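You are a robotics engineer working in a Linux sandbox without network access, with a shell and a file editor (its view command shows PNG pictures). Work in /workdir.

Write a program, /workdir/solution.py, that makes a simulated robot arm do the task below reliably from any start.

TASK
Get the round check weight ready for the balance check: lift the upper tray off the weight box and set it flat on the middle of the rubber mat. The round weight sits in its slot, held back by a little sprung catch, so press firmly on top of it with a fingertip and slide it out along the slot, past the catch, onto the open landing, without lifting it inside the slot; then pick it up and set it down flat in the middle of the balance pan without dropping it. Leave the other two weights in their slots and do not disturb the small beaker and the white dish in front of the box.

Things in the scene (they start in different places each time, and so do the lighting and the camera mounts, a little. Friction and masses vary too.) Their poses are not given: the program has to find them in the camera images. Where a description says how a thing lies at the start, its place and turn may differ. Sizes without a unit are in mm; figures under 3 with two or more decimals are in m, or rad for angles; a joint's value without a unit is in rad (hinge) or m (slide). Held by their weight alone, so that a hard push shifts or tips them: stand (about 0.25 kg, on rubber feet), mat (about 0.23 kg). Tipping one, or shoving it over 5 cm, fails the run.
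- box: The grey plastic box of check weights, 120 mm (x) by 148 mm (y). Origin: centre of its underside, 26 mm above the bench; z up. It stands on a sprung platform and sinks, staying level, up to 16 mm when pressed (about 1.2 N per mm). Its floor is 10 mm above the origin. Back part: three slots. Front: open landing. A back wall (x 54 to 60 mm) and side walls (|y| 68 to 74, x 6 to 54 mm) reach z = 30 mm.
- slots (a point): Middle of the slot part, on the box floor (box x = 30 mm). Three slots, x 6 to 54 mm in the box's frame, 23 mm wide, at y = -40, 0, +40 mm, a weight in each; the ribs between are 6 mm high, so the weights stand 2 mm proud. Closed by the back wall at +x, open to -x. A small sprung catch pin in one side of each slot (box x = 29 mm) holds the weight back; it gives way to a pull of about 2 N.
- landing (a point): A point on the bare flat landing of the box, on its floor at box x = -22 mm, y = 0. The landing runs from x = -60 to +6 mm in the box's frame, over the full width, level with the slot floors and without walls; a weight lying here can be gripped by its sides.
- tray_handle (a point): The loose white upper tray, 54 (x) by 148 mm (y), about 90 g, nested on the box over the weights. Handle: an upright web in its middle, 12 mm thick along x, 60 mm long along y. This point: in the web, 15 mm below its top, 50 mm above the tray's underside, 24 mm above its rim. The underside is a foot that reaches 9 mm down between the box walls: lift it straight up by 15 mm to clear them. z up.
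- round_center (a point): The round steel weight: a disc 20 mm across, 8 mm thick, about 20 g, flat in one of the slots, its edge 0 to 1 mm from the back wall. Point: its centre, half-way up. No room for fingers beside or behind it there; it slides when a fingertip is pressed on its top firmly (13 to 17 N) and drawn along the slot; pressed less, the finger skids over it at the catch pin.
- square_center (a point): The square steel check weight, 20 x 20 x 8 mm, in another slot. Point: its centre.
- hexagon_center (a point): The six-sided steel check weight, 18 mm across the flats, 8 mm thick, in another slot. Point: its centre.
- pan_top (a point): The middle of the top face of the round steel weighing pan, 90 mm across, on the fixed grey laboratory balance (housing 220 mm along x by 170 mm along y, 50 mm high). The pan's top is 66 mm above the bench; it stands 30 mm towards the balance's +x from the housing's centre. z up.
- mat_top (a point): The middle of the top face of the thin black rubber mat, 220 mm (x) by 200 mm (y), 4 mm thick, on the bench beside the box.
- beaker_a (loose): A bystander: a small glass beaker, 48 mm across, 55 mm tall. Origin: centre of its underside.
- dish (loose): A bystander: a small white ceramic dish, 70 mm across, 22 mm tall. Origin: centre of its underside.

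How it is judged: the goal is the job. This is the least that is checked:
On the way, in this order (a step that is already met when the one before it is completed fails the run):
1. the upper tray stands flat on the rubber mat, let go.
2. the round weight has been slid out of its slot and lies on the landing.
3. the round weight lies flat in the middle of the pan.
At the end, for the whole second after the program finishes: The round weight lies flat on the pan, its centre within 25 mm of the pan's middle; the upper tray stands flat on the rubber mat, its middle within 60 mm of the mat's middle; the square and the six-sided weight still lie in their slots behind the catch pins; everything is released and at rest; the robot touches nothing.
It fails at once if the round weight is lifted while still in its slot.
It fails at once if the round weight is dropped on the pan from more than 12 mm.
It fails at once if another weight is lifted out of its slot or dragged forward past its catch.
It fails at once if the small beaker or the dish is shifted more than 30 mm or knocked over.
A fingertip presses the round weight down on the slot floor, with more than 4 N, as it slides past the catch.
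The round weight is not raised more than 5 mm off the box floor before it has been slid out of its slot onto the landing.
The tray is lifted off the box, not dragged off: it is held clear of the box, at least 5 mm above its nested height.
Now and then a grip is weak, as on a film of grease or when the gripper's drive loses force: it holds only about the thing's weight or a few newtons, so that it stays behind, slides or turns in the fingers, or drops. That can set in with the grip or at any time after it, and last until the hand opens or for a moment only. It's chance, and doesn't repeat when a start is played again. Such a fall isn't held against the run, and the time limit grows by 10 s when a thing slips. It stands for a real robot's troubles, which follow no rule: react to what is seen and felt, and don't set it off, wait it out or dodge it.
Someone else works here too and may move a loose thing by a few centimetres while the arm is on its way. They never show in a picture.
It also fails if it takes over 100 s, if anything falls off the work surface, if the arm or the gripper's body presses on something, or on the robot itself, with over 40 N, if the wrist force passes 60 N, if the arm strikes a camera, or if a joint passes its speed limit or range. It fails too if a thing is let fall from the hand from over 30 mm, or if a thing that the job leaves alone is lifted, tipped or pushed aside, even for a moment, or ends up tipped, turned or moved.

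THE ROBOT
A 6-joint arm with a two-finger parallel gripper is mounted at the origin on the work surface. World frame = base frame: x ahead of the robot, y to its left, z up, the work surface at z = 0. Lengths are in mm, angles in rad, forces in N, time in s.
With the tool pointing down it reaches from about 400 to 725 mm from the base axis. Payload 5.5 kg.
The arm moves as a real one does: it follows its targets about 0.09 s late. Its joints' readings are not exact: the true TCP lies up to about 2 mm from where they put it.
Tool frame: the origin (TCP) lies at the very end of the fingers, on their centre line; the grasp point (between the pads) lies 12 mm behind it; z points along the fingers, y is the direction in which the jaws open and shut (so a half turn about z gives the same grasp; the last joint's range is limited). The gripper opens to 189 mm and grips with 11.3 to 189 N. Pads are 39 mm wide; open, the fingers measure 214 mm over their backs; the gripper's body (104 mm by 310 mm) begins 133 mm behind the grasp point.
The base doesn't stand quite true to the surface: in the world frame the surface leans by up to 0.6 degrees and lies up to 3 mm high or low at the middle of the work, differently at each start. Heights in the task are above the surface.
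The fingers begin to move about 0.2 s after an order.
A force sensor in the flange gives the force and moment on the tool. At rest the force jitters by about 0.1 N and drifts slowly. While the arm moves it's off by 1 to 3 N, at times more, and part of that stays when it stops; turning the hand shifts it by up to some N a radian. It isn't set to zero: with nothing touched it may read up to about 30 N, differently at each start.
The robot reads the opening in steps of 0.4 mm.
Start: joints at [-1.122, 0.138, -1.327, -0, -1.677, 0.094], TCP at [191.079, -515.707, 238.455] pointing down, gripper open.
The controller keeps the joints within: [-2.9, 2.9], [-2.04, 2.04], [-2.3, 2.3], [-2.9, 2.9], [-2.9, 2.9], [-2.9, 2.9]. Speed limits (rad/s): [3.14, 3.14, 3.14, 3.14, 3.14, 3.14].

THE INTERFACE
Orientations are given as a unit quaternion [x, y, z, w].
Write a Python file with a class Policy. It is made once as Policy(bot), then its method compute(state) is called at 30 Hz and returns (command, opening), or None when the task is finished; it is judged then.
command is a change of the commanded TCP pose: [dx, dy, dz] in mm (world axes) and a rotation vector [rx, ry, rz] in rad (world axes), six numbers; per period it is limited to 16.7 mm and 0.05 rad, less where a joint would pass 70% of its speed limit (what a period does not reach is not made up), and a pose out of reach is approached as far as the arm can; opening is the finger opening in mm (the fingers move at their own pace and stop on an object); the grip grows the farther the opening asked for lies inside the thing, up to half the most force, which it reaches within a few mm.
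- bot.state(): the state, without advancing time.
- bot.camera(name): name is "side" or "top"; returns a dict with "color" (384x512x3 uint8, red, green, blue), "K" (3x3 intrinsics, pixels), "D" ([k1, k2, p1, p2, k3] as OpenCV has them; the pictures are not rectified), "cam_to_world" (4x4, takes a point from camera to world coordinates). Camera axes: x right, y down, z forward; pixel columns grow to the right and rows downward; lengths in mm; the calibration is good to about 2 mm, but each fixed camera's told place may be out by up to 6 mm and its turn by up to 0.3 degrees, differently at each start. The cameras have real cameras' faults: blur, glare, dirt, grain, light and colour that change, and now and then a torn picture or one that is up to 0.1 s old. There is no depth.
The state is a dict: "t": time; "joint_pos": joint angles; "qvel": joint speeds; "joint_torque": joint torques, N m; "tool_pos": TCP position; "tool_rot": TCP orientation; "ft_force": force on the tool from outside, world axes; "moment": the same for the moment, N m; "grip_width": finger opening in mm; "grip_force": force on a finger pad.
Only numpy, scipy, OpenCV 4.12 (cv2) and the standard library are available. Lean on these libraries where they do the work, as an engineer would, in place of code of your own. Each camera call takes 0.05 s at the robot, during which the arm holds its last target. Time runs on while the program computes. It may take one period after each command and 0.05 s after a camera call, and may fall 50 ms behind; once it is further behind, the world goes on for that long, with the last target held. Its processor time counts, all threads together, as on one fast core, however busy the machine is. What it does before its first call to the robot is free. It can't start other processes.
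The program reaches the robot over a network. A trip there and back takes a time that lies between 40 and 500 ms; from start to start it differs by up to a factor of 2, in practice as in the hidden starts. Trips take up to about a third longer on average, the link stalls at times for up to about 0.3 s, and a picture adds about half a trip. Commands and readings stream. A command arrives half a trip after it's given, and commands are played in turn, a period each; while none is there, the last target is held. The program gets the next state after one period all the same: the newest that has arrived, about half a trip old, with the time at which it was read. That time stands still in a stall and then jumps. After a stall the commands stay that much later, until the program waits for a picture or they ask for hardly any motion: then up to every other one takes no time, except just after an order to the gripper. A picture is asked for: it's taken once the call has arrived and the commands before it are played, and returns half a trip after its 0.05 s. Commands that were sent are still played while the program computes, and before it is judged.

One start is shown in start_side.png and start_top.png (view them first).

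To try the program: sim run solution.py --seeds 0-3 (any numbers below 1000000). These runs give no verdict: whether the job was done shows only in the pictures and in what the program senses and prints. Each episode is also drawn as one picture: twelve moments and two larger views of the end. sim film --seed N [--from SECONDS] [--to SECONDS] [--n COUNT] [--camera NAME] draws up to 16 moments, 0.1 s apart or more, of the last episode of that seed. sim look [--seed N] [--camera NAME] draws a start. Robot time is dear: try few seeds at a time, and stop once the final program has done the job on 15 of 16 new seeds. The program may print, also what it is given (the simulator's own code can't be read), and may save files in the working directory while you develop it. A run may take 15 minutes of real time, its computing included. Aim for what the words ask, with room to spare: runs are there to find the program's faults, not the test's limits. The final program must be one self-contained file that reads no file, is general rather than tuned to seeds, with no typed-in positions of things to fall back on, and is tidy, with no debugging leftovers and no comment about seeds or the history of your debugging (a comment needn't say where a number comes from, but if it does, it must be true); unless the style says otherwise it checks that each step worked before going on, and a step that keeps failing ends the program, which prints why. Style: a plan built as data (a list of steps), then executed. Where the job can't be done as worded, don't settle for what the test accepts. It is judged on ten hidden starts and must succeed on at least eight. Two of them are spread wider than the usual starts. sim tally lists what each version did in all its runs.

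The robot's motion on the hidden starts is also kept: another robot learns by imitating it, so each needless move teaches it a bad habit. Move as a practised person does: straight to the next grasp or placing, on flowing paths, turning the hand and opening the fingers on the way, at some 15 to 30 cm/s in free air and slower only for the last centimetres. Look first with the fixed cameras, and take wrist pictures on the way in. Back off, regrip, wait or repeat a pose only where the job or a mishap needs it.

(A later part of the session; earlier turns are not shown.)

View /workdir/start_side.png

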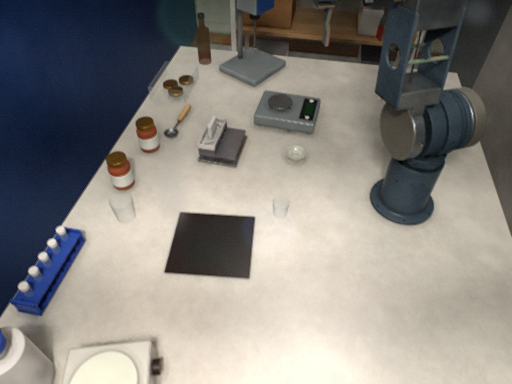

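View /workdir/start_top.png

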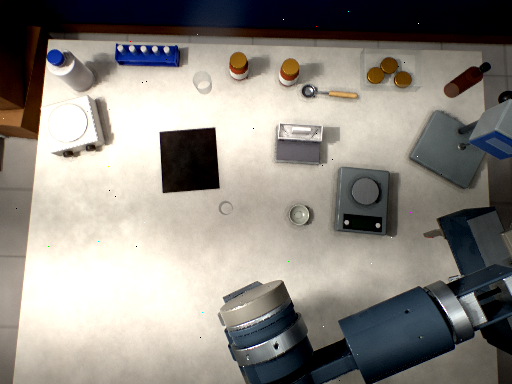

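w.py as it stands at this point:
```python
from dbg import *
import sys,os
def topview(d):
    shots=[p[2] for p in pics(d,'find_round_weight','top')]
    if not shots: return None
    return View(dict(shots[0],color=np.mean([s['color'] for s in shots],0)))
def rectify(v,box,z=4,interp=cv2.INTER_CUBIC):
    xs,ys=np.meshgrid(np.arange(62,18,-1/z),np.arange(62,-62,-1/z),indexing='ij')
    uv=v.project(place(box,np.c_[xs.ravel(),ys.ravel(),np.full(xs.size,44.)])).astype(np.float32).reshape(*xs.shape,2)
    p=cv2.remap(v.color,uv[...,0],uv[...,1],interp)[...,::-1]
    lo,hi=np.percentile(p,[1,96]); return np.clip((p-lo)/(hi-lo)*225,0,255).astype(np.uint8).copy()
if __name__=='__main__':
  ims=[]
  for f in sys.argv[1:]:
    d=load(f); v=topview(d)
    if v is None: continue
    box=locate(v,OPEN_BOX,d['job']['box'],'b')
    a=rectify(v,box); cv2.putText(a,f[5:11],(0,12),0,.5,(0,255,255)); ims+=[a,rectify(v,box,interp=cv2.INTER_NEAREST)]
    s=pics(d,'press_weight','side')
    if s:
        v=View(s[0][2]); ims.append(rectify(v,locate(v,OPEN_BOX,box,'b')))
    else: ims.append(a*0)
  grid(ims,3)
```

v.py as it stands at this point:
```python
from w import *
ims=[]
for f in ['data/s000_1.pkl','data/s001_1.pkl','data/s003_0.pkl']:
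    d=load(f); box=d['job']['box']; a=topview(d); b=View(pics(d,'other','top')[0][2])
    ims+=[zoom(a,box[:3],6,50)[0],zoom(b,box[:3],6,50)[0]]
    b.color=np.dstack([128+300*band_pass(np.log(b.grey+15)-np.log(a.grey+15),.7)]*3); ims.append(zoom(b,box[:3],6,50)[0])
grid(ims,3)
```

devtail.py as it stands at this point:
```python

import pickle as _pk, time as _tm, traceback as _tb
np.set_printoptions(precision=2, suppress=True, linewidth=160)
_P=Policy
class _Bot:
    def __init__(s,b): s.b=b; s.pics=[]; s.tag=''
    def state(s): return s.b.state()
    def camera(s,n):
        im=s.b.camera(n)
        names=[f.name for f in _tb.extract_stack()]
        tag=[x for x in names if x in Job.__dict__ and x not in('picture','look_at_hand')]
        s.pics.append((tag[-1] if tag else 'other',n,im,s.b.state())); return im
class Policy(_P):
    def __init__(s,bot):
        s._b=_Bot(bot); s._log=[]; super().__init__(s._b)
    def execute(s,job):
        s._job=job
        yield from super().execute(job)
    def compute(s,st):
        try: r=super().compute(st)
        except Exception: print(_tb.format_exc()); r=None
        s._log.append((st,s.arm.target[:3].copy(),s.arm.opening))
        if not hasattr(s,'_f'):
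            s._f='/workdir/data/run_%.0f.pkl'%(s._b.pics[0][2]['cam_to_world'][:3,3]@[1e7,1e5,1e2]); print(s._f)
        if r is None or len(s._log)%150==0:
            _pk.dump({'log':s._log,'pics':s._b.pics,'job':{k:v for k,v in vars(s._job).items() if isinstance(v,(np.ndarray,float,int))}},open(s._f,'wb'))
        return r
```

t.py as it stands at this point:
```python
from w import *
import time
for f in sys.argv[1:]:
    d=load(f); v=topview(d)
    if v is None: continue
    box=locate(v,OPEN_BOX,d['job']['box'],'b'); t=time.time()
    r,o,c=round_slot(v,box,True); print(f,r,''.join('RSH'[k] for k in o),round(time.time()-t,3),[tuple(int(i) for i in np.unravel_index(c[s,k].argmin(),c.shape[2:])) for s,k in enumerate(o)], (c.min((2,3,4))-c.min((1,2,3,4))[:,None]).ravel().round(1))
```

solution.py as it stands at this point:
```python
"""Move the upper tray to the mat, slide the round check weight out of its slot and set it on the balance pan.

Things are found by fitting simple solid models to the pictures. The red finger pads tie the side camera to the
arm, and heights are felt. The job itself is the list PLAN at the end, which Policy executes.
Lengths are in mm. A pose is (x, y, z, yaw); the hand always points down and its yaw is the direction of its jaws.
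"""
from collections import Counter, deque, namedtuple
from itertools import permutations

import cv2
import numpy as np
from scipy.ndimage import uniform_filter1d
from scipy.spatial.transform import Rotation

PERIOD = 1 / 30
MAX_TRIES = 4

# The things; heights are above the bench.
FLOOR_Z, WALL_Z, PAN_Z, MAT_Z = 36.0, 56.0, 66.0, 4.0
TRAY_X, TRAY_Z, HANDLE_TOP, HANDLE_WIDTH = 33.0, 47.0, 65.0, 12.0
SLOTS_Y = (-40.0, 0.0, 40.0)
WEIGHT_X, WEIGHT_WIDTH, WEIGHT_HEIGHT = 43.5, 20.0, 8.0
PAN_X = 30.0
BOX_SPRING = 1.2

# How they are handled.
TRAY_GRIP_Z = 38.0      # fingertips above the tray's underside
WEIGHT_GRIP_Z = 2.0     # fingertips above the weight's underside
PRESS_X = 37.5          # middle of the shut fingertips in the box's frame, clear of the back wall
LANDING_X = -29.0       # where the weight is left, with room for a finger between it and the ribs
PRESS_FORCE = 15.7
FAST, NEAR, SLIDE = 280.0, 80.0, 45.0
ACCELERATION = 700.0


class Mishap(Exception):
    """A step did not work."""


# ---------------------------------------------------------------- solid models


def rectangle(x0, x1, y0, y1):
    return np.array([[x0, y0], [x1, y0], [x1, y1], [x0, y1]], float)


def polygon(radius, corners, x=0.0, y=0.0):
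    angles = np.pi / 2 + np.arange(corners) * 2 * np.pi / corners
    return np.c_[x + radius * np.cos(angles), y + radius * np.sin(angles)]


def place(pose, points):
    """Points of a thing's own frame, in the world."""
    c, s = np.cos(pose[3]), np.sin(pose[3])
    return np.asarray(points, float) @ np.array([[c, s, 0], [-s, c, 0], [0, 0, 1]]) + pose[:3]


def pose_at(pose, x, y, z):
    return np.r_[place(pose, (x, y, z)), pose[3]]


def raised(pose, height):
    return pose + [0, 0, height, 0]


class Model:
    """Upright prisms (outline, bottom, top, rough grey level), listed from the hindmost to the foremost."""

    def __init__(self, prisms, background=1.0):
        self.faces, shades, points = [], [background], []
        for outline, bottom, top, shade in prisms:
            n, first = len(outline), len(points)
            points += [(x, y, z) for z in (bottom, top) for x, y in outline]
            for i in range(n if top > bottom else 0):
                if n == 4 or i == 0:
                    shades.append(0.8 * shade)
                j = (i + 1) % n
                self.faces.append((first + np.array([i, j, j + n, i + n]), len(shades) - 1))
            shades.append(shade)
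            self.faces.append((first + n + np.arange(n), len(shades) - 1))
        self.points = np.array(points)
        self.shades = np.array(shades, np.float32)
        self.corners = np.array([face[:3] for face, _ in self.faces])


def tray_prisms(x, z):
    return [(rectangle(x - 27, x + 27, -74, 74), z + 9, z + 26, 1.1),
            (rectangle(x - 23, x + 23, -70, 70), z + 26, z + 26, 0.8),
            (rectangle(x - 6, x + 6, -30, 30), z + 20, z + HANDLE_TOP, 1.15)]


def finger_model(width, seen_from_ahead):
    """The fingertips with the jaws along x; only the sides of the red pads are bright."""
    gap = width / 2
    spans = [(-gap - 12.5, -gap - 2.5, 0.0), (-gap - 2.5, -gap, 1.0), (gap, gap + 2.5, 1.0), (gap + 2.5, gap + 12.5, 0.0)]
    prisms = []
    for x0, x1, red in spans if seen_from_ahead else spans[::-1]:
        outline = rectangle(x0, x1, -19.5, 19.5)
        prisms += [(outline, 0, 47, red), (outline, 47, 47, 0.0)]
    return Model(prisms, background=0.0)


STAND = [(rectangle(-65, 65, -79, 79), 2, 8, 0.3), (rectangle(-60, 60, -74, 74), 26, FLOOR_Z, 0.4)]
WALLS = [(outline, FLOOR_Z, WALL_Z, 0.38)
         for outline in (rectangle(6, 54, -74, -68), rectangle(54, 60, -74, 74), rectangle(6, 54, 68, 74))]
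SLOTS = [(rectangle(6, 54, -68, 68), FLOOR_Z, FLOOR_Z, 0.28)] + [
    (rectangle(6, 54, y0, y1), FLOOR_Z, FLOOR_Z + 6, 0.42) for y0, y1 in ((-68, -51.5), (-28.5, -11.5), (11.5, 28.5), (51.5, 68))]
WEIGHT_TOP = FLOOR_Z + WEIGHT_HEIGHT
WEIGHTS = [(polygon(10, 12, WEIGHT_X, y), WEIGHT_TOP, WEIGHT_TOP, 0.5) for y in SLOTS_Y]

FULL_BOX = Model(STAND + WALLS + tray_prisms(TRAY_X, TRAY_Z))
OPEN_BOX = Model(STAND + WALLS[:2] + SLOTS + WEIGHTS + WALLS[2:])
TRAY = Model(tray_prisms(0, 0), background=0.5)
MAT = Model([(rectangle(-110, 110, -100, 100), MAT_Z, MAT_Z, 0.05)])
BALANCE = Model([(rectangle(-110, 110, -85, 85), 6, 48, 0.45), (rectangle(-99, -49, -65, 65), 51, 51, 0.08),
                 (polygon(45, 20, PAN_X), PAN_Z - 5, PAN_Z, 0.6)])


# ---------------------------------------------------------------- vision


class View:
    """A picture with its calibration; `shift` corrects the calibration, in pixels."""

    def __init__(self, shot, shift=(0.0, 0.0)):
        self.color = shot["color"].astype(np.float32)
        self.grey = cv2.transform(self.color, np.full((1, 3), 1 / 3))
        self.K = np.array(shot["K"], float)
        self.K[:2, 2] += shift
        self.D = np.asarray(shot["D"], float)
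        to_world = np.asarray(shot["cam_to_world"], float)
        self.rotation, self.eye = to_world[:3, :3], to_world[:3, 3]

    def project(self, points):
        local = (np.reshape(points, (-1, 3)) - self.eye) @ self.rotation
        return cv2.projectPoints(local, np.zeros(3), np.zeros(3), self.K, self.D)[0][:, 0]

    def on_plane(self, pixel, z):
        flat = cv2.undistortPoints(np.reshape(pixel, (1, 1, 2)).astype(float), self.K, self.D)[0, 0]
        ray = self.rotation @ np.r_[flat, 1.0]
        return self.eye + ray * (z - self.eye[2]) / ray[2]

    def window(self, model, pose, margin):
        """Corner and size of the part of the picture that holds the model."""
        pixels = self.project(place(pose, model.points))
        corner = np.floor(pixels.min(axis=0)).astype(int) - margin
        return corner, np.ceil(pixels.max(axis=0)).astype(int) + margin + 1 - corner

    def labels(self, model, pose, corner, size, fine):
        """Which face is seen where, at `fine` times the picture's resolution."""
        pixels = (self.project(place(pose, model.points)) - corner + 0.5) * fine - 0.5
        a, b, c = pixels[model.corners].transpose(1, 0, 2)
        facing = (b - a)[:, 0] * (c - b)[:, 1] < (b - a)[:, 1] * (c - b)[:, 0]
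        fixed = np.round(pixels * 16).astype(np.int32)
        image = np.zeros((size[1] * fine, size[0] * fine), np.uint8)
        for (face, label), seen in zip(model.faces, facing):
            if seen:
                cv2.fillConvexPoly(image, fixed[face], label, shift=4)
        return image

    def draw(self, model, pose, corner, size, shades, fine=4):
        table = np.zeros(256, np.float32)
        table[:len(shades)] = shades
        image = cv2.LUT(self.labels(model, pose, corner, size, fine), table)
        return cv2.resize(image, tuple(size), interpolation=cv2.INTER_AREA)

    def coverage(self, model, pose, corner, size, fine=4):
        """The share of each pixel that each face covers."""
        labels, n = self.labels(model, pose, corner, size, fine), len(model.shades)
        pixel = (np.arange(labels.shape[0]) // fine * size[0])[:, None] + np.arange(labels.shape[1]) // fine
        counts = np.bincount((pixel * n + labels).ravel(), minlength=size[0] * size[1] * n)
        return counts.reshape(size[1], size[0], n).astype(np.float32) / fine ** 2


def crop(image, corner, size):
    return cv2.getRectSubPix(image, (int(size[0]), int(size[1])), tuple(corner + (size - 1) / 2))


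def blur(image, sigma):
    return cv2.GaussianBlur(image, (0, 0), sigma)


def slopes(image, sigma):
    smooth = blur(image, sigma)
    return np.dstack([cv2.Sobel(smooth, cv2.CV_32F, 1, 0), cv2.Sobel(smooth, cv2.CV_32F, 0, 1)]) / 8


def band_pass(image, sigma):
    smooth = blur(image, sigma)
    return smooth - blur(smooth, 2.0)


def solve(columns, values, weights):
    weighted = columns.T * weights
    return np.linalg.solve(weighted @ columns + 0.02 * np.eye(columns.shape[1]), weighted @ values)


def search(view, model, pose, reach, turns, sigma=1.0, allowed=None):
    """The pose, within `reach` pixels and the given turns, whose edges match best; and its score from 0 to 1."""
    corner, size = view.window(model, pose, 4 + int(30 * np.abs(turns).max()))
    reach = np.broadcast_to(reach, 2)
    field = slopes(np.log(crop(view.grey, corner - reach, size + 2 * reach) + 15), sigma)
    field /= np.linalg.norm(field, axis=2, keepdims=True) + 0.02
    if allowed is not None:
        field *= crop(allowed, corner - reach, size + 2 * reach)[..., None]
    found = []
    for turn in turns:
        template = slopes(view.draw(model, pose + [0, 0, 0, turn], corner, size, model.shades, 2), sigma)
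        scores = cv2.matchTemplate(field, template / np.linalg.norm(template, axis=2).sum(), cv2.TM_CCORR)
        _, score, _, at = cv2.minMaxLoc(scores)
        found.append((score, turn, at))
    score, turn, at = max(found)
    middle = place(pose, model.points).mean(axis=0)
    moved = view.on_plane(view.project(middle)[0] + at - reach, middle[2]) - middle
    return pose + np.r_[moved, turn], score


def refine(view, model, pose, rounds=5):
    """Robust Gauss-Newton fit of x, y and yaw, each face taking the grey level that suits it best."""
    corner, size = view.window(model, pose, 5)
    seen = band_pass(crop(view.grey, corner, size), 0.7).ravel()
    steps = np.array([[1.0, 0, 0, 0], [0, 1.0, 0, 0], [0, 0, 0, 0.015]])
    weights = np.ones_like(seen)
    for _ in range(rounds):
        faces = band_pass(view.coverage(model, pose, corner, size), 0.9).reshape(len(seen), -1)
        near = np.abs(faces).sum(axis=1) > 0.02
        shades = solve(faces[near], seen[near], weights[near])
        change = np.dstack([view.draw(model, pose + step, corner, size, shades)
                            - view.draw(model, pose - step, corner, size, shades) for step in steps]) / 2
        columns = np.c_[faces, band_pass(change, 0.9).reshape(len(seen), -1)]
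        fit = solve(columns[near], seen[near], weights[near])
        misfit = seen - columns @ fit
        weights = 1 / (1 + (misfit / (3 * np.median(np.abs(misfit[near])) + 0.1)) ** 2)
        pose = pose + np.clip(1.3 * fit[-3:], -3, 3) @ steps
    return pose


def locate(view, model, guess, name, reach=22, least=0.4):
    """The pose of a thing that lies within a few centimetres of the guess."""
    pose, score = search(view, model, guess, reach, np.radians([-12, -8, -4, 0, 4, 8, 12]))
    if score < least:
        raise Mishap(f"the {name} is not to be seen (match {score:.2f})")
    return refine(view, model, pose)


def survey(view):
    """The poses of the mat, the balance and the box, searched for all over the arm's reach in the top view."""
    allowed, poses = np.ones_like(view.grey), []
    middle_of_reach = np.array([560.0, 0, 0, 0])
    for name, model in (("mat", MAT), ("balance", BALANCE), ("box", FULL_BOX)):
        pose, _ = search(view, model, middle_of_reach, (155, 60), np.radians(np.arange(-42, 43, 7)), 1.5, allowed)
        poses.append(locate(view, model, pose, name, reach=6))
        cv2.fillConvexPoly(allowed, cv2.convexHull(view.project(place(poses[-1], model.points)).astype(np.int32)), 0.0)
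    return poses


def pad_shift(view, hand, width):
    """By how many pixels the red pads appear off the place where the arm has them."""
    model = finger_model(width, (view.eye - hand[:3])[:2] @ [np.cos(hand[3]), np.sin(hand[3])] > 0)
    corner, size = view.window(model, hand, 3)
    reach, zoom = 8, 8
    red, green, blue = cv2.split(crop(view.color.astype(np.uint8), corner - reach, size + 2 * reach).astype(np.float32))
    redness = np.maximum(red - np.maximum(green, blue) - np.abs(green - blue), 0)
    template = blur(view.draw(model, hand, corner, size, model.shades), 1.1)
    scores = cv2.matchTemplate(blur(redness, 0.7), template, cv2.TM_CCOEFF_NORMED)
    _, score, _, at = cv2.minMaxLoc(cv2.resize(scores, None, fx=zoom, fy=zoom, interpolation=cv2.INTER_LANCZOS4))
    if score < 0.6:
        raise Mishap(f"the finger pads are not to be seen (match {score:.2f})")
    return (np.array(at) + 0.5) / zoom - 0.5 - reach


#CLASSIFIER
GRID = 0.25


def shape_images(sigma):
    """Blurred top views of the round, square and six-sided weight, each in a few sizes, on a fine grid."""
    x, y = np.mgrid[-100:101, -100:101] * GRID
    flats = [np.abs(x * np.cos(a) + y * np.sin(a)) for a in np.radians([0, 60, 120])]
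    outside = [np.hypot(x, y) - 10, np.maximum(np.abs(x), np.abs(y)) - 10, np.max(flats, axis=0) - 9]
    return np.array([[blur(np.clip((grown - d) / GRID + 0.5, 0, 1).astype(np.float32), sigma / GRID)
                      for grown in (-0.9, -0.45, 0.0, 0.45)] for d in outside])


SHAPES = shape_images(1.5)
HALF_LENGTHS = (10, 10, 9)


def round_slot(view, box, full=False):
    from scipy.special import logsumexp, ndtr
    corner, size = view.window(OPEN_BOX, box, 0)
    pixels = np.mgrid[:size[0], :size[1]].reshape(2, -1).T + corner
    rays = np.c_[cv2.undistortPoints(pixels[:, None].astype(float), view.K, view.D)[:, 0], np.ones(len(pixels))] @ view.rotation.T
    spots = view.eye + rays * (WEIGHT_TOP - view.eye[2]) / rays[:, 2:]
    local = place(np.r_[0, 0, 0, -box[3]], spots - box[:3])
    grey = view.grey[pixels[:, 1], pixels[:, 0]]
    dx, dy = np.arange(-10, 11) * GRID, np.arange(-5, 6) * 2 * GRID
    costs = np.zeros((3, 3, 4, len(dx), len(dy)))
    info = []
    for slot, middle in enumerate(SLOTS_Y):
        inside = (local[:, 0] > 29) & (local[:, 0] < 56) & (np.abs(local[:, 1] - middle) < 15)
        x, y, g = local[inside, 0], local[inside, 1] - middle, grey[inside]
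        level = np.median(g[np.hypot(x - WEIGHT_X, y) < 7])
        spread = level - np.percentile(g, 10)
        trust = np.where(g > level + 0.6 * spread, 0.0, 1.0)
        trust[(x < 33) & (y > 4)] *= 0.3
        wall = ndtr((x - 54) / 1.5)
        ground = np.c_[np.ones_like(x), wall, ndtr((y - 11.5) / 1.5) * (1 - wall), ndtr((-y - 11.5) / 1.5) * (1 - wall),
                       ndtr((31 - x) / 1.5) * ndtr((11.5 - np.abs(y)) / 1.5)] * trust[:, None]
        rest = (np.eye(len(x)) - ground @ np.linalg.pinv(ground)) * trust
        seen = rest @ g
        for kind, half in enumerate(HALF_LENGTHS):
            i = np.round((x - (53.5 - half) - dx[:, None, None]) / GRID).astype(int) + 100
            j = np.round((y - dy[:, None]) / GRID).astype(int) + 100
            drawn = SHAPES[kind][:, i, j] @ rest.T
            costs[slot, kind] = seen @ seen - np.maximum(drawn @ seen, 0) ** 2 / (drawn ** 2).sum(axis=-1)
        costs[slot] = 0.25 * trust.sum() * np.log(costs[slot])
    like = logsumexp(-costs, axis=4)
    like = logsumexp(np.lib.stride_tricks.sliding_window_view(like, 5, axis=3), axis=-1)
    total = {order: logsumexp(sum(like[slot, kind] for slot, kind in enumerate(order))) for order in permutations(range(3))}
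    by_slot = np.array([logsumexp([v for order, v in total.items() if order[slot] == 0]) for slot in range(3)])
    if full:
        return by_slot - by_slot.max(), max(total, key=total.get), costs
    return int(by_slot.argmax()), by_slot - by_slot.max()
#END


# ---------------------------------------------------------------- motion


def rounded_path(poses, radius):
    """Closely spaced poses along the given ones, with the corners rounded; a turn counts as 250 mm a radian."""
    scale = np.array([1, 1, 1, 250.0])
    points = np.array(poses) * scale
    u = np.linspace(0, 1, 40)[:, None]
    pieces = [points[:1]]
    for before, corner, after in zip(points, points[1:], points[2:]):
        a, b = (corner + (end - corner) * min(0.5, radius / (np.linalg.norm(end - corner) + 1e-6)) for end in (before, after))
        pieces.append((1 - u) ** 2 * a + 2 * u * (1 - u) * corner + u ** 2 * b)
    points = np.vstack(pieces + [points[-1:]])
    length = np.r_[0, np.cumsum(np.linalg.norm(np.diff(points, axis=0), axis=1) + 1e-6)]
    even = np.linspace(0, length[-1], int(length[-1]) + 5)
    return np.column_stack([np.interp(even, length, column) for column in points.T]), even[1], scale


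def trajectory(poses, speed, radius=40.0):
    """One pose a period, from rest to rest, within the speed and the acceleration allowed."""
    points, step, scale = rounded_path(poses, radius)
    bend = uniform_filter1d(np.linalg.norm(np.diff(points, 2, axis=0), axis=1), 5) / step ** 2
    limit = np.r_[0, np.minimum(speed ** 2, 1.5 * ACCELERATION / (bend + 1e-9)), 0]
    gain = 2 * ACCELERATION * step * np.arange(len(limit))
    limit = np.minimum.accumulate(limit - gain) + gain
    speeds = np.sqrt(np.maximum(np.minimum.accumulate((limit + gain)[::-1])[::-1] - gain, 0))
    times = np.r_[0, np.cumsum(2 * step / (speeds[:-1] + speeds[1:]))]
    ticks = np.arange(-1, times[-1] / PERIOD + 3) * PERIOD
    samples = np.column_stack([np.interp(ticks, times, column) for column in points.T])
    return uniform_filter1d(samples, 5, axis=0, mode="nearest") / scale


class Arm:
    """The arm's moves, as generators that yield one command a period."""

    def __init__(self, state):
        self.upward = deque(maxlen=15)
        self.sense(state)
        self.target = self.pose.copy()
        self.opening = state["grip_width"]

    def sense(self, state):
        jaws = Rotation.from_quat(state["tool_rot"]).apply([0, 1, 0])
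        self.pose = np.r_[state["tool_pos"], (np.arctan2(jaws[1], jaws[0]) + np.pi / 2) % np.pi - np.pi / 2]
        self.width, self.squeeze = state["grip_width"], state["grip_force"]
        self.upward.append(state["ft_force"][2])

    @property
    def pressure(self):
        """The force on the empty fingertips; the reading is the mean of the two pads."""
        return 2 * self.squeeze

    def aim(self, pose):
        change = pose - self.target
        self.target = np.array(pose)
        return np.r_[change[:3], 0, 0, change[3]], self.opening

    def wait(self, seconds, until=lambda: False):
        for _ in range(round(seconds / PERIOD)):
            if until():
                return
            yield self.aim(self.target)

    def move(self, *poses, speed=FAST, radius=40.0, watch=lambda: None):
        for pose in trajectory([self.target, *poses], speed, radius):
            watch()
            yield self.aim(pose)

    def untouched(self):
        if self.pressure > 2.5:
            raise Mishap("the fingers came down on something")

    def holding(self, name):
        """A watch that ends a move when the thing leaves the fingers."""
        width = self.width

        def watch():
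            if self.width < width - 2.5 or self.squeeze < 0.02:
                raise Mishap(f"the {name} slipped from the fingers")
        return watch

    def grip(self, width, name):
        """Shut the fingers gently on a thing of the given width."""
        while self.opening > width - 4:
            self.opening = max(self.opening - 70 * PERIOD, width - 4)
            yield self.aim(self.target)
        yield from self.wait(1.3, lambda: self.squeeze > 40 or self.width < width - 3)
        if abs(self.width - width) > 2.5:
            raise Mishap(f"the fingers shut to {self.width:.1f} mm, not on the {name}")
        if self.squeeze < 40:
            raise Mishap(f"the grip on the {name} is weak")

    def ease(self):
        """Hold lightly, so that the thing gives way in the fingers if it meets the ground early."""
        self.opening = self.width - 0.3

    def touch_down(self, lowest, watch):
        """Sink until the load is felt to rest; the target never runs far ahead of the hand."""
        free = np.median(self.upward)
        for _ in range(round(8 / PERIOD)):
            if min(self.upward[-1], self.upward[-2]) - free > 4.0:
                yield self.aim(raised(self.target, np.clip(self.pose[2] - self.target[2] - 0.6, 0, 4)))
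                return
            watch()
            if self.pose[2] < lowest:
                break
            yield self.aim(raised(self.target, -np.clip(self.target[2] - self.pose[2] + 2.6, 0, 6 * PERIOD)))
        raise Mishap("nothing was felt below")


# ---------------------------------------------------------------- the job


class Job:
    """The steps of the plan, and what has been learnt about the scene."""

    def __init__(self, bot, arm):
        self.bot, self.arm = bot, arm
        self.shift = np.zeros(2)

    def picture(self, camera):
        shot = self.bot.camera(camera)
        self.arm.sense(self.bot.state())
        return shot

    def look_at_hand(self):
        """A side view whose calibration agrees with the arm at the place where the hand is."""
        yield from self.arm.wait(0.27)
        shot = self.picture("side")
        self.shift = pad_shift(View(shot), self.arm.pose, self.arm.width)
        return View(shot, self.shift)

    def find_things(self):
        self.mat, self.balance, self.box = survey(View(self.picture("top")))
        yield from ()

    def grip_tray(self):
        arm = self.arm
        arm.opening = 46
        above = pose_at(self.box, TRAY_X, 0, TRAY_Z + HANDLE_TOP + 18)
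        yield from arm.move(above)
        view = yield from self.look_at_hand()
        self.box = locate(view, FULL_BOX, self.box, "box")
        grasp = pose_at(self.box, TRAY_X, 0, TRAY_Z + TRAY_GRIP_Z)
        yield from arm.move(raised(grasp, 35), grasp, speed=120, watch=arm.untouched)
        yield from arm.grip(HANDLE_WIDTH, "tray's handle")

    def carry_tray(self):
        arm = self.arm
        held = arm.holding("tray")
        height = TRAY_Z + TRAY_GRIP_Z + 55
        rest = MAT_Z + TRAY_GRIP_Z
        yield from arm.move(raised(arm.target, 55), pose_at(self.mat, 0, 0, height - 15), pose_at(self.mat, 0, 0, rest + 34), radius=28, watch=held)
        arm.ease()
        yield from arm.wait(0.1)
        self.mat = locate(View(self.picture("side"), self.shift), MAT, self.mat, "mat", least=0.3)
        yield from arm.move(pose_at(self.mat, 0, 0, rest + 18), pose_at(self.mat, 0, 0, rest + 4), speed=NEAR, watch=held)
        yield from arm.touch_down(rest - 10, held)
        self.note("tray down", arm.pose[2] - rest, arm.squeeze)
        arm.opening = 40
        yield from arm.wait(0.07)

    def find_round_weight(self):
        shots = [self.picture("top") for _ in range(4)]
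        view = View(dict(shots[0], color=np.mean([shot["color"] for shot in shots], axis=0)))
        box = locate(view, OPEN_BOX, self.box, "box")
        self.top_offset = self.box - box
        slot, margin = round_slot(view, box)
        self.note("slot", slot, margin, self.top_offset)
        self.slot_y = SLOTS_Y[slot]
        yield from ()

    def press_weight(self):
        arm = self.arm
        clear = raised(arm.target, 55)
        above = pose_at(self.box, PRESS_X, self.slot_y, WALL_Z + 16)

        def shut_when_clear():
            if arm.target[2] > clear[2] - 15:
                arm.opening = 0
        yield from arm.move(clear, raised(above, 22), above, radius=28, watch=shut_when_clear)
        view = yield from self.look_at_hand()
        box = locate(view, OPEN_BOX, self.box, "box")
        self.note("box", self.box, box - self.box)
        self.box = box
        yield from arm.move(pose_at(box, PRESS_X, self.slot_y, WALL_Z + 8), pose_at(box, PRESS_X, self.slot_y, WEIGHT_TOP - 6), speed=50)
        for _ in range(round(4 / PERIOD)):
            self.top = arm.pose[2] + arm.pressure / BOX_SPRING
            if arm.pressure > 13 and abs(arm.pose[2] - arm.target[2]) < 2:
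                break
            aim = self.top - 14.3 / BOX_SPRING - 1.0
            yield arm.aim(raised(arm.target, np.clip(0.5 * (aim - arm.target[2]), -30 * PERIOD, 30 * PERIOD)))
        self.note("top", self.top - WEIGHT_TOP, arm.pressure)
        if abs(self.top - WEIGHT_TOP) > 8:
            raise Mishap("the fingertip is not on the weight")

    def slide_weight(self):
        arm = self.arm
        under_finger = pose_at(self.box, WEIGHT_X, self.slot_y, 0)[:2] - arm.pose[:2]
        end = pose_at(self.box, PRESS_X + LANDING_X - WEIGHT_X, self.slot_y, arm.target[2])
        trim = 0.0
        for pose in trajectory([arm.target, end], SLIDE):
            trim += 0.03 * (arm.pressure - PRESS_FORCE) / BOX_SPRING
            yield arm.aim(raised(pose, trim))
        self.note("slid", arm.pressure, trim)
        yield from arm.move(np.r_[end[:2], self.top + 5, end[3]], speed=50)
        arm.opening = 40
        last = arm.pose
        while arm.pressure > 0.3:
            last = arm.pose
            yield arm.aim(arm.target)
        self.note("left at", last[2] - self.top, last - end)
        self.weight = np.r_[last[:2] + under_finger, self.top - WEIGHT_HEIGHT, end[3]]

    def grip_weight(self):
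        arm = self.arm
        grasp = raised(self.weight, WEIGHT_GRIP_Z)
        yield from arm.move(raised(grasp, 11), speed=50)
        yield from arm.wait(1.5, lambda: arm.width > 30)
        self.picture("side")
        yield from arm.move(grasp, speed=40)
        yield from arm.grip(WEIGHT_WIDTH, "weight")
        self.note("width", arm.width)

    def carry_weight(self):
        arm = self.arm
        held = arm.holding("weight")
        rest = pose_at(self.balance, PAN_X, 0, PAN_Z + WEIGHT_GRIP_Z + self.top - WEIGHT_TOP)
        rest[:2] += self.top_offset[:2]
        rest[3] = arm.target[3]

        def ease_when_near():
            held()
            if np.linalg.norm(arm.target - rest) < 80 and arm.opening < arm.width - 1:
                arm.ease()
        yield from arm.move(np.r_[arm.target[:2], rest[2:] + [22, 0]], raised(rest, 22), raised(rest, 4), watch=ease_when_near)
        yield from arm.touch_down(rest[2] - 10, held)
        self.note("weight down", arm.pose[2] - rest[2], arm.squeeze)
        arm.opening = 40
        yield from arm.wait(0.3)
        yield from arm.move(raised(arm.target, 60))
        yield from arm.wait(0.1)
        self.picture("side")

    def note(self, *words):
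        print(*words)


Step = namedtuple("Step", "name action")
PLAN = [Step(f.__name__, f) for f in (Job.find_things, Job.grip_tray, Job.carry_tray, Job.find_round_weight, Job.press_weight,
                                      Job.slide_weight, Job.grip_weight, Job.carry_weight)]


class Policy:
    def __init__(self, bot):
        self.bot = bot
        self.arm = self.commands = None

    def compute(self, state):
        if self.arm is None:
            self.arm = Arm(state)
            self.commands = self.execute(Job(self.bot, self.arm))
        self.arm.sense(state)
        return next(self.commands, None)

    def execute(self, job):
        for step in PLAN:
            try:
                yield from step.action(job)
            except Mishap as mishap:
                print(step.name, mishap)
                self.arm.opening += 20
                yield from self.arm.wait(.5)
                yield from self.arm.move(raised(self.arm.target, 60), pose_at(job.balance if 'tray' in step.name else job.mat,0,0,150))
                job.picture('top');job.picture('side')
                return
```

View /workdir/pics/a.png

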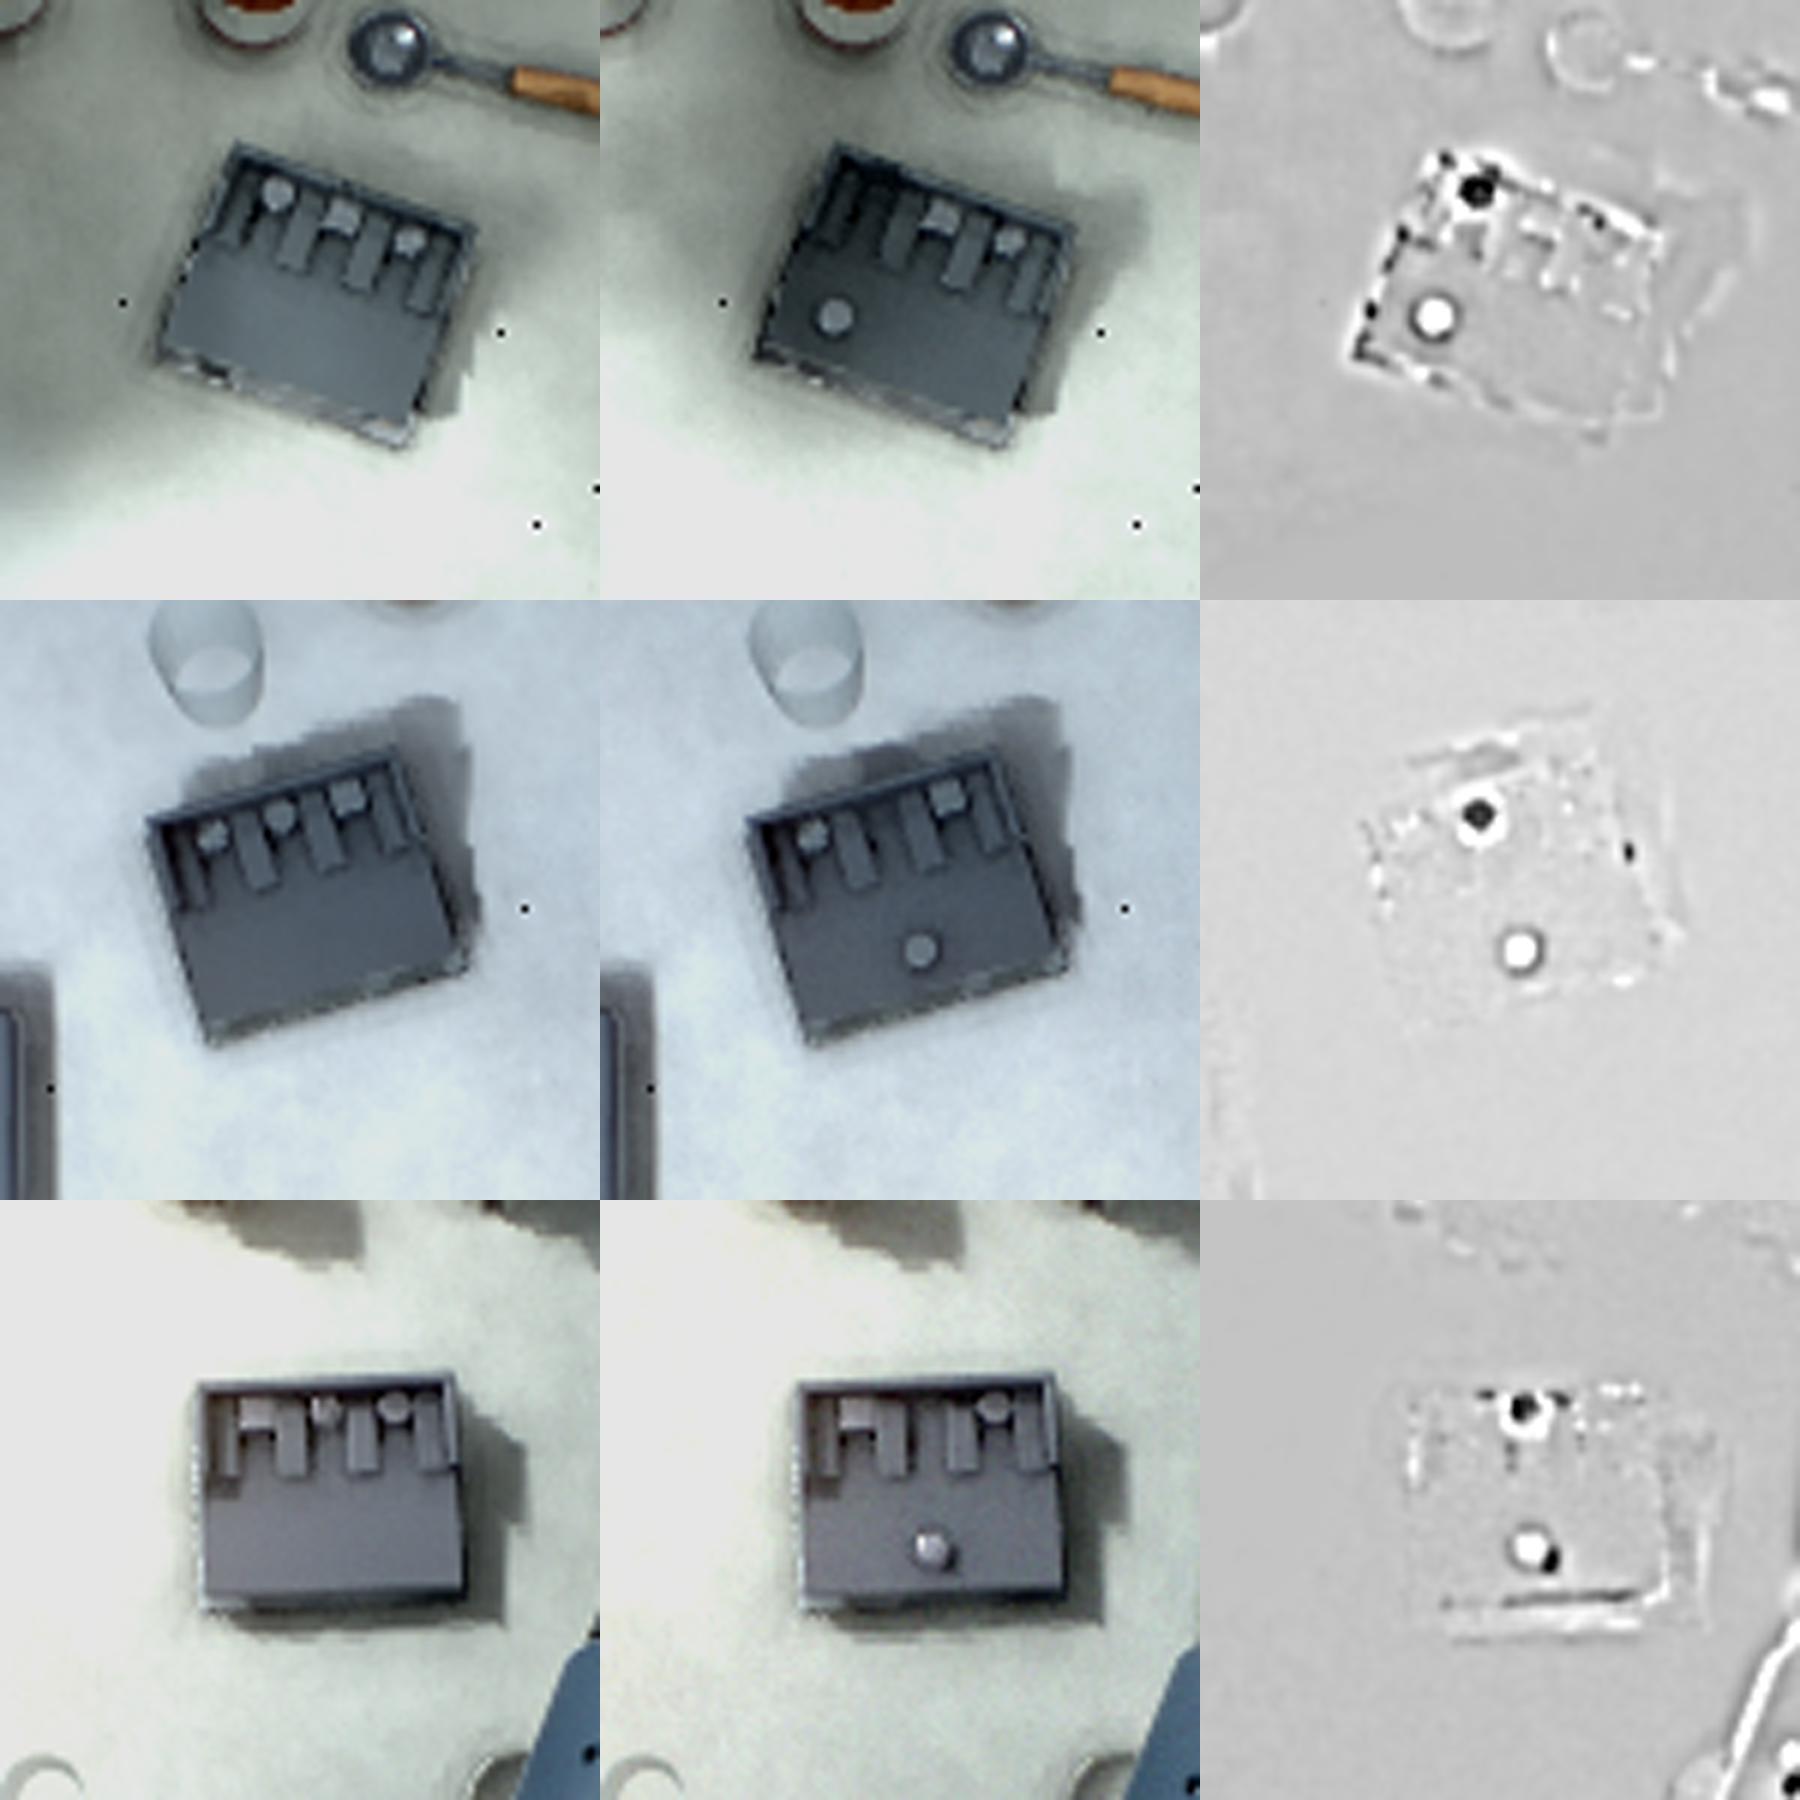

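```bash
cd /workdir; python3 - <<'E'
s=open('draft.py').read()
a=s.index('    def recover_weight(self):')
s=s[:a]+'''    def retry_lift(self):
        if not self.was_left_behind():
            return (yield from self.recover_weight())
        yield from self.arm.brake()
        return Job.grip_weight

    def recover_weight(self):
        """Clear the top camera's view and find out where the round weight is."""
        arm = self.arm
        yield from arm.brake()
        if arm.opening > 0:
            yield from arm.open(40)
        yield from arm.move(at_height(arm.target, SAFE_Z - 20), at_height(self.mat, SAFE_Z - 20))
        yield from arm.wait(0.2)
        view = self.top_view([self.shot("top") for _ in range(3)])
        box = locate_slots(view, self.box - self.top_offset)
        self.box = box + self.top_offset
        spot = find_loose_weight(view, self.open_box_view, box, self.balance)
        self.note("spot", spot, None if spot is None else local(box, spot))
        if spot is None:
            if self.slid_out:
                raise Mishap("the round weight is nowhere to be seen")
            self.weight_x = weight_along_slot(view, box, self.slot_y)
            return Job.press_weight
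        x, y, _ = local(box, spot)
        self.weight_on_box = spot[2] == FLOOR_Z
        if self.weight_on_box and x > -12 and abs(y - self.slot_y) < 4:
            self.weight_x = x
            return Job.press_weight
        self.weight = np.r_[spot, jaw_direction(spot, box, self.balance)] + self.top_offset + [0, 0, self.bench_z, 0]
        if spot[2] == PAN_Z and np.linalg.norm((self.weight - self.pan())[:2]) < 10:
            return None
        return Job.grip_weight


Step = namedtuple("Step", "aim action recovery")
PLAN = [
    Step("find the mat, the balance and the box", Job.find_things, Job.look_again),
    Step("grip the tray by its handle", Job.grip_tray, Job.retry_tray_grip),
    Step("set the tray on the mat", Job.place_tray, Job.recover_tray),
    Step("tell the round weight from the others", Job.find_round_weight, Job.retry_look),
    Step("press a fingertip on the round weight", Job.press_weight, Job.retry_press),
    Step("slide it out onto the landing", Job.slide_weight, Job.recover_weight),
    Step("grip the round weight", Job.grip_weight, Job.recover_weight),
    Step("set it on the pan", Job.place_weight, Job.retry_lift),
    Step("withdraw", Job.withdraw, None),
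]


class Policy:
    def __init__(self, bot):
        self.bot = bot
        self.arm = self.commands = None

    def compute(self, state):
        if self.arm is None:
            self.arm = Arm(state)
            self.commands = self.execute(Job(self.bot, self.arm))
        self.arm.sense(state)
        return next(self.commands, None)

    def execute(self, job):
        """Run the plan; after a mishap, the step's recovery says where to go on."""
        actions, failures, index = [step.action for step in PLAN], Counter(), 0
        while index < len(PLAN):
            step = PLAN[index]
            try:
                yield from step.action(job)
                index += 1
                continue
            except Mishap as mishap:
                failures[step] += 1
                print(f"Could not {step.aim}: {mishap}.")
            try:
                if failures[step] >= MAX_TRIES:
                    raise Mishap(f"this step failed {MAX_TRIES} times")
                action = yield from step.recovery(job)
            except Mishap as mishap:
                print(f"Giving up: {mishap}.")
                yield from job.arm.brake()
                return
            index = actions.index(action) if action else len(PLAN)
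        print("Done: the tray is on the mat and the round weight on the pan.")
'''
s=s.replace('''    # Looking
''','''    def note(self, *words):
        print(*words)

    # Looking
''')
s=s.replace("        self.weight_on_box = True\n","        self.weight_on_box = True\n        self.slid_out = False\n")
s=s.replace('''        yield from arm.grip(WEIGHT_GRIP)
''','''        yield from arm.grip(WEIGHT_GRIP)
        self.slid_out = True
''')
s=s.replace('''WEIGHT_GRIP_Z = 2.0 ''','''WEIGHT_GRIP_Z = 2.0 ''')
s=s.replace('''FAST, NEAR, SLIDE = 280.0, 80.0, 45.0
ACCELERATION = 700.0
''','''SAFE_Z = 140.0          # at this height the fingers, and a tray in them, pass over everything
FAST = 280.0
ACCELERATION = 700.0

# A thing's width, the openings that hold it firmly and lightly, and how far it gives per newton.
Grip = namedtuple("Grip", "width firm light give")
TRAY_GRIP = Grip(12.0, 8.0, 11.7, 0.003)
WEIGHT_GRIP = Grip(20.0, 16.0, 18.8, 0.047)
''')
s=s.replace('''def raised(pose, height):
    return pose + [0, 0, height, 0]
''','''def local(pose, points):
    """Points of the world, in a thing's own frame."""
    return place(np.r_[0, 0, 0, -pose[3]], points - pose[:3])


def raised(pose, height):
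    return pose + [0, 0, height, 0]


def at_height(pose, z):
    return np.r_[pose[:2], z, pose[3]]


def distance_to(pose, half_x, half_y, points):
    """How far points lie outside a rectangle about the pose; negative inside it."""
    return (np.abs(local(pose, points)[..., :2]) - [half_x, half_y]).max(axis=-1)


def least_yaw(pose):
    """The furthest the hand can turn to the right at this place, for the last joint's range."""
    return np.arctan2(pose[1], pose[0]) - 1.1
''')
s=s.replace('''def locate(view, model, guess, name, reach=22, least=0.4):
    """The pose of a thing that lies within a few centimetres of the guess."""
    pose, score = search(view, model, guess, reach, np.radians([-12, -8, -4, 0, 4, 8, 12]))
    if score < least:
''','''def locate(view, model, guess, name, reach=22, least=0.4, otherwise=None):
    """The pose of a thing that lies within a few centimetres of the guess."""
    pose, score = search(view, model, guess, reach, np.radians([-12, -8, -4, 0, 4, 8, 12]))
    if score < least and otherwise is not None:
        return otherwise
    if score < least:
''')
s=s.replace('''    if score < 0.6:
        raise Mishap(f"the finger pads are not to be seen (match {score:.2f})")
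    return (np.array(at) + 0.5) / zoom - 0.5 - reach
''','''    return (np.array(at) + 0.5) / zoom - 0.5 - reach if score > 0.6 else None


def locate_slots(view, guess):
    """The box's pose from the top, fitted to its ribs and weights alone."""
    box = locate(view, OPEN_BOX, guess, "open box", least=0.3)
    if abs(box[3] - guess[3]) < 0.06:
        box[3] = (box[3] + guess[3]) / 2
    corner, size = view.window(SLOT_PART, box, 0)
    reach, zoom = 4, 8
    mask = (view.labels(SLOT_AREA, box, corner, size, 1) > 0).astype(np.float32)
    template = blur(view.draw(SLOT_PART, box, corner, size, SLOT_PART.shades), 0.7)
    seen = np.log(blur(crop(view.grey, corner - reach, size + 2 * reach), 0.5) + 15)
    scores = cv2.matchTemplate(seen, template, cv2.TM_CCOEFF_NORMED, mask=mask)
    at = cv2.minMaxLoc(cv2.resize(scores, None, fx=zoom, fy=zoom, interpolation=cv2.INTER_LANCZOS4))[3]
    middle = place(box, (WEIGHT_X, 0, WEIGHT_TOP))
    moved = view.on_plane(view.project(middle)[0] + (np.array(at) + 0.5) / zoom - 0.5 - reach, WEIGHT_TOP) - middle
    return box + np.r_[moved, 0]


def find_tray(view, near, box, mat):
    """The pose of a dropped tray that stands upright somewhere near the given place."""
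    tray, _ = search(view, TRAY, np.r_[near[:2], 15, 0], 45, np.radians(np.arange(-80, 81, 8)))
    if distance_to(box, 60, 74, tray[:3]) < 0:
        height = TRAY_Z if local(box, tray[:3])[0] > -15 else FLOOR_Z
    else:
        height = MAT_Z if distance_to(mat, 110, 100, tray[:3]) < 0 else 0.0
    return locate(view, TRAY, at_height(tray, height), "tray", reach=8, least=0.25)


def roundness(image, radius):
    """How evenly the image steps up or down all round a circle about each pixel."""
    smooth, angles = blur(image, 0.7), np.arange(12) * np.pi / 6
    size = image.shape[::-1]

    def moved(r, a):
        shift = np.float32([[1, 0, -r * np.cos(a)], [0, 1, -r * np.sin(a)]])
        return cv2.warpAffine(smooth, shift, size, borderMode=cv2.BORDER_REPLICATE)
    steps = np.array([moved(radius - 1.1, a) - moved(radius + 1.1, a) for a in angles])
    return np.abs(steps.mean(axis=0)) - 0.6 * steps.std(axis=0)


def find_loose_weight(view, before, box, balance):
    """The middle of the underside of a disc that has turned up since the earlier view, or None."""
    now = np.log(view.grey + 15)
    change = now - np.log(before.grey + 15)
    scores = np.max([np.minimum(roundness(now, r), roundness(change, r)) for r in (3.0, 4.2)], axis=0)
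    region = np.zeros_like(scores)
    ends = view.project([place(box, (LANDING_X, 0, FLOOR_Z)), place(balance, (PAN_X, 0, PAN_Z))]).astype(int)
    cv2.line(region, tuple(ends[0]), tuple(ends[1]), 1.0, 100)
    cv2.fillConvexPoly(region, view.project(place(box, np.c_[rectangle(24, 66, -78, 78), [WEIGHT_TOP] * 4])).astype(np.int32), 0.0)
    _, score, _, at = cv2.minMaxLoc(scores * region)
    print("disc score", score)
    if score < 0.025:
        return None
    pan = pose_at(balance, PAN_X, 0, 0)
    for z, on_it in ((PAN_Z, lambda p: np.linalg.norm((p - pan[:3])[:2]) < 45),
                     (HOUSING_Z, lambda p: distance_to(balance, 110, 85, p) < 0),
                     (FLOOR_Z, lambda p: distance_to(box, 60, 74, p) < 0),
                     (0.0, lambda p: True)):
        top = view.on_plane(np.array(at), z + WEIGHT_HEIGHT)
        if on_it(top):
            return np.r_[top[:2], z]


def weight_along_slot(view, box, slot_y):
    """The x, in the box's frame, of the weight that lies in the given slot."""
    xs = np.arange(20, WEIGHT_X + 0.1, 0.5)
    pixels = view.project(place(box, np.c_[xs, np.full_like(xs, slot_y), np.full_like(xs, WEIGHT_TOP)]))
    return xs[map_coordinates(roundness(np.log(view.grey + 15), 3.0), pixels.T[::-1], order=1).argmax()]


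def jaw_direction(spot, box, balance):
    """The yaw at which the open fingers keep best clear of whatever stands higher than the spot."""
    footprint = np.array([(x, y, 0) for x in (-32, -20, 20, 32) for y in (-19.5, 0, 19.5)])

    def clearance(yaw):
        points = place(np.r_[spot, yaw], footprint)
        gaps = [distance_to(pose_at(box, 33, 0, 0), 27, 74, points)]
        if spot[2] < PAN_Z:
            gaps.append(np.linalg.norm((points - place(balance, (PAN_X, 0, 0)))[:, :2], axis=1) - 45)
        if spot[2] < HOUSING_Z:
            gaps.append(distance_to(balance, 110, 85, points))
        if spot[2] < FLOOR_Z:
            gaps.append(distance_to(box, 66, 80, points))
        return min(np.min(gaps), 10) - 0.5 * abs(yaw)
    yaw = max(np.arange(max(least_yaw(spot), -1.45), 1.45, 0.1), key=clearance)
    if clearance(yaw) < -3:
        raise Mishap("there is no room for the fingers beside the round weight")
    return yaw
''')
s=s.replace("from scipy.ndimage import uniform_filter1d","from scipy.ndimage import map_coordinates, uniform_filter1d")
s=s.replace("FLOOR_Z, WALL_Z, PAN_Z, MAT_Z = 36.0, 56.0, 66.0, 4.0","FLOOR_Z, WALL_Z, HOUSING_Z, PAN_Z, MAT_Z = 36.0, 56.0, 50.0, 66.0, 4.0")
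s=s.replace("TRAY = Model(","""SLOT_PART = Model([(rectangle(-10, 60, -74, 74), FLOOR_Z, FLOOR_Z, 0.42)] + WALLS[:2] + SLOTS + WEIGHTS + WALLS[2:], 0.4)
SLOT_AREA = Model([(rectangle(-5, 55, -62, 62), WEIGHT_TOP, WEIGHT_TOP, 1.0)])
TRAY = Model(""")
open('solution.py','w').write(s)
E
sed -i "s/x not in('picture','look_at_hand')/x not in('shot','side_view','side_view_of_hand')/" devtail.py
cat > v.py <<'E'
from w import *
for f in ['data/s000_1.pkl','data/s001_1.pkl','data/s003_0.pkl','data/s002_0.pkl']:
    d=load(f); box=d['job']['box']; a=topview(d); b=View(pics(d,'other','top')[0][2])
    bx=locate_slots(b,box); sp=find_loose_weight(b,a,bx,d['job']['balance']); print(f,bx-locate_slots(a,box),locate(a,OPEN_BOX,box,'')-locate_slots(a,box),local(bx,sp),jaw_direction(sp,bx,d['job']['balance']),weight_along_slot(a,bx,d['job']['slot_y']))
    find_loose_weight(View(pics(d,'find_round_weight','top')[0][2]),View(pics(d,'find_round_weight','top')[3][2]),bx,d['job']['balance'])
E
python3 v.py; sed -i "s/locate(v,OPEN_BOX,d\['job'\]\['box'\],'b')/locate_slots(v,d['job']['box'])/" w.py t.py;  python3 t.py data/s00[012]_1.pkl data/s00[34]_0.pkl
```

```text
disc score 0.44757598638534546
data/s000_1.pkl [-0.73 -0.17  0.   -0.  ] [-0.22 -0.22 -0.   -0.01] [-31.36  37.84  36.  ] 1.0324647583970399 43.5
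disc score 0.014309771358966827
disc score 0.25111693143844604
data/s001_1.pkl [-0.72 -0.12  0.   -0.  ] [ 0.67 -0.62  0.    0.  ] [-37.54  -0.07  36.  ] 0.31375209545513527 43.5
disc score 0.012563393451273441
disc score 0.26235708594322205
data/s003_0.pkl [-0.89  0.41  0.   -0.  ] [-2.34 -6.29 -0.    0.  ] [ -30.76 -175.46    0.  ] -0.03043075963779418 30.0
disc score 0.023231785744428635
disc score 0.37519362568855286
data/s000_1.pkl [ -4.   -14.45   0.  ] HSR 0.012 [(0, 4, 2), (1, 11, 4), (1, 12, 4)] [ 3.5 15.   0.   8.7  0.   8.7  0.   9.1  1.6]
data/s001_1.pkl [-21.54   0.    -3.  ] SRH 0.01 [(1, 9, 6), (1, 10, 5), (0, 3, 4)] [12.9  0.  13.   0.  11.9  1.2  1.3  6.2  0. ]
data/s002_1.pkl [-7.53 -0.51  0.  ] SHR 0.011 [(0, 8, 3), (2, 3, 5), (0, 9, 3)] [4.2 0.  4.  1.3 4.6 0.  0.  9.  1.4]
data/s003_0.pkl [ 0.   -2.59 -8.34] RHS 0.012 [(1, 10, 4), (2, 8, 4), (1, 14, 3)] [0.1 6.8 0.  0.5 2.8 0.  4.8 0.  5.6]
data/s004_0.pkl [-21.43   0.    -1.91] SRH 0.015 [(1, 9, 6), (1, 10, 5), (0, 2, 4)] [12.2  0.  13.4  0.  10.4  1.6  2.6 11.7  0. ]
Traceback (most recent call last):
  File "/workdir/v.py", line 4, in <module>
    bx=locate_slots(b,box); sp=find_loose_weight(b,a,bx,d['job']['balance']); print(f,bx-locate_slots(a,box),locate(a,OPEN_BOX,box,'')-locate_slots(a,box),local(bx,sp),jaw_direction(sp,bx,d['job']['balance']),weight_along_slot(a,bx,d['job']['slot_y']))
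                                                                                                                                                                        ~~~~~~~~~~~~~^^^^^^^^^^^^^^^^^^^^^^^^^^^
  File "/workdir/solution.py", line 384, in jaw_direction
    raise Mishap("there is no room for the fingers beside the round weight")
solution.Mishap: there is no room for the fingers beside the round weight
```

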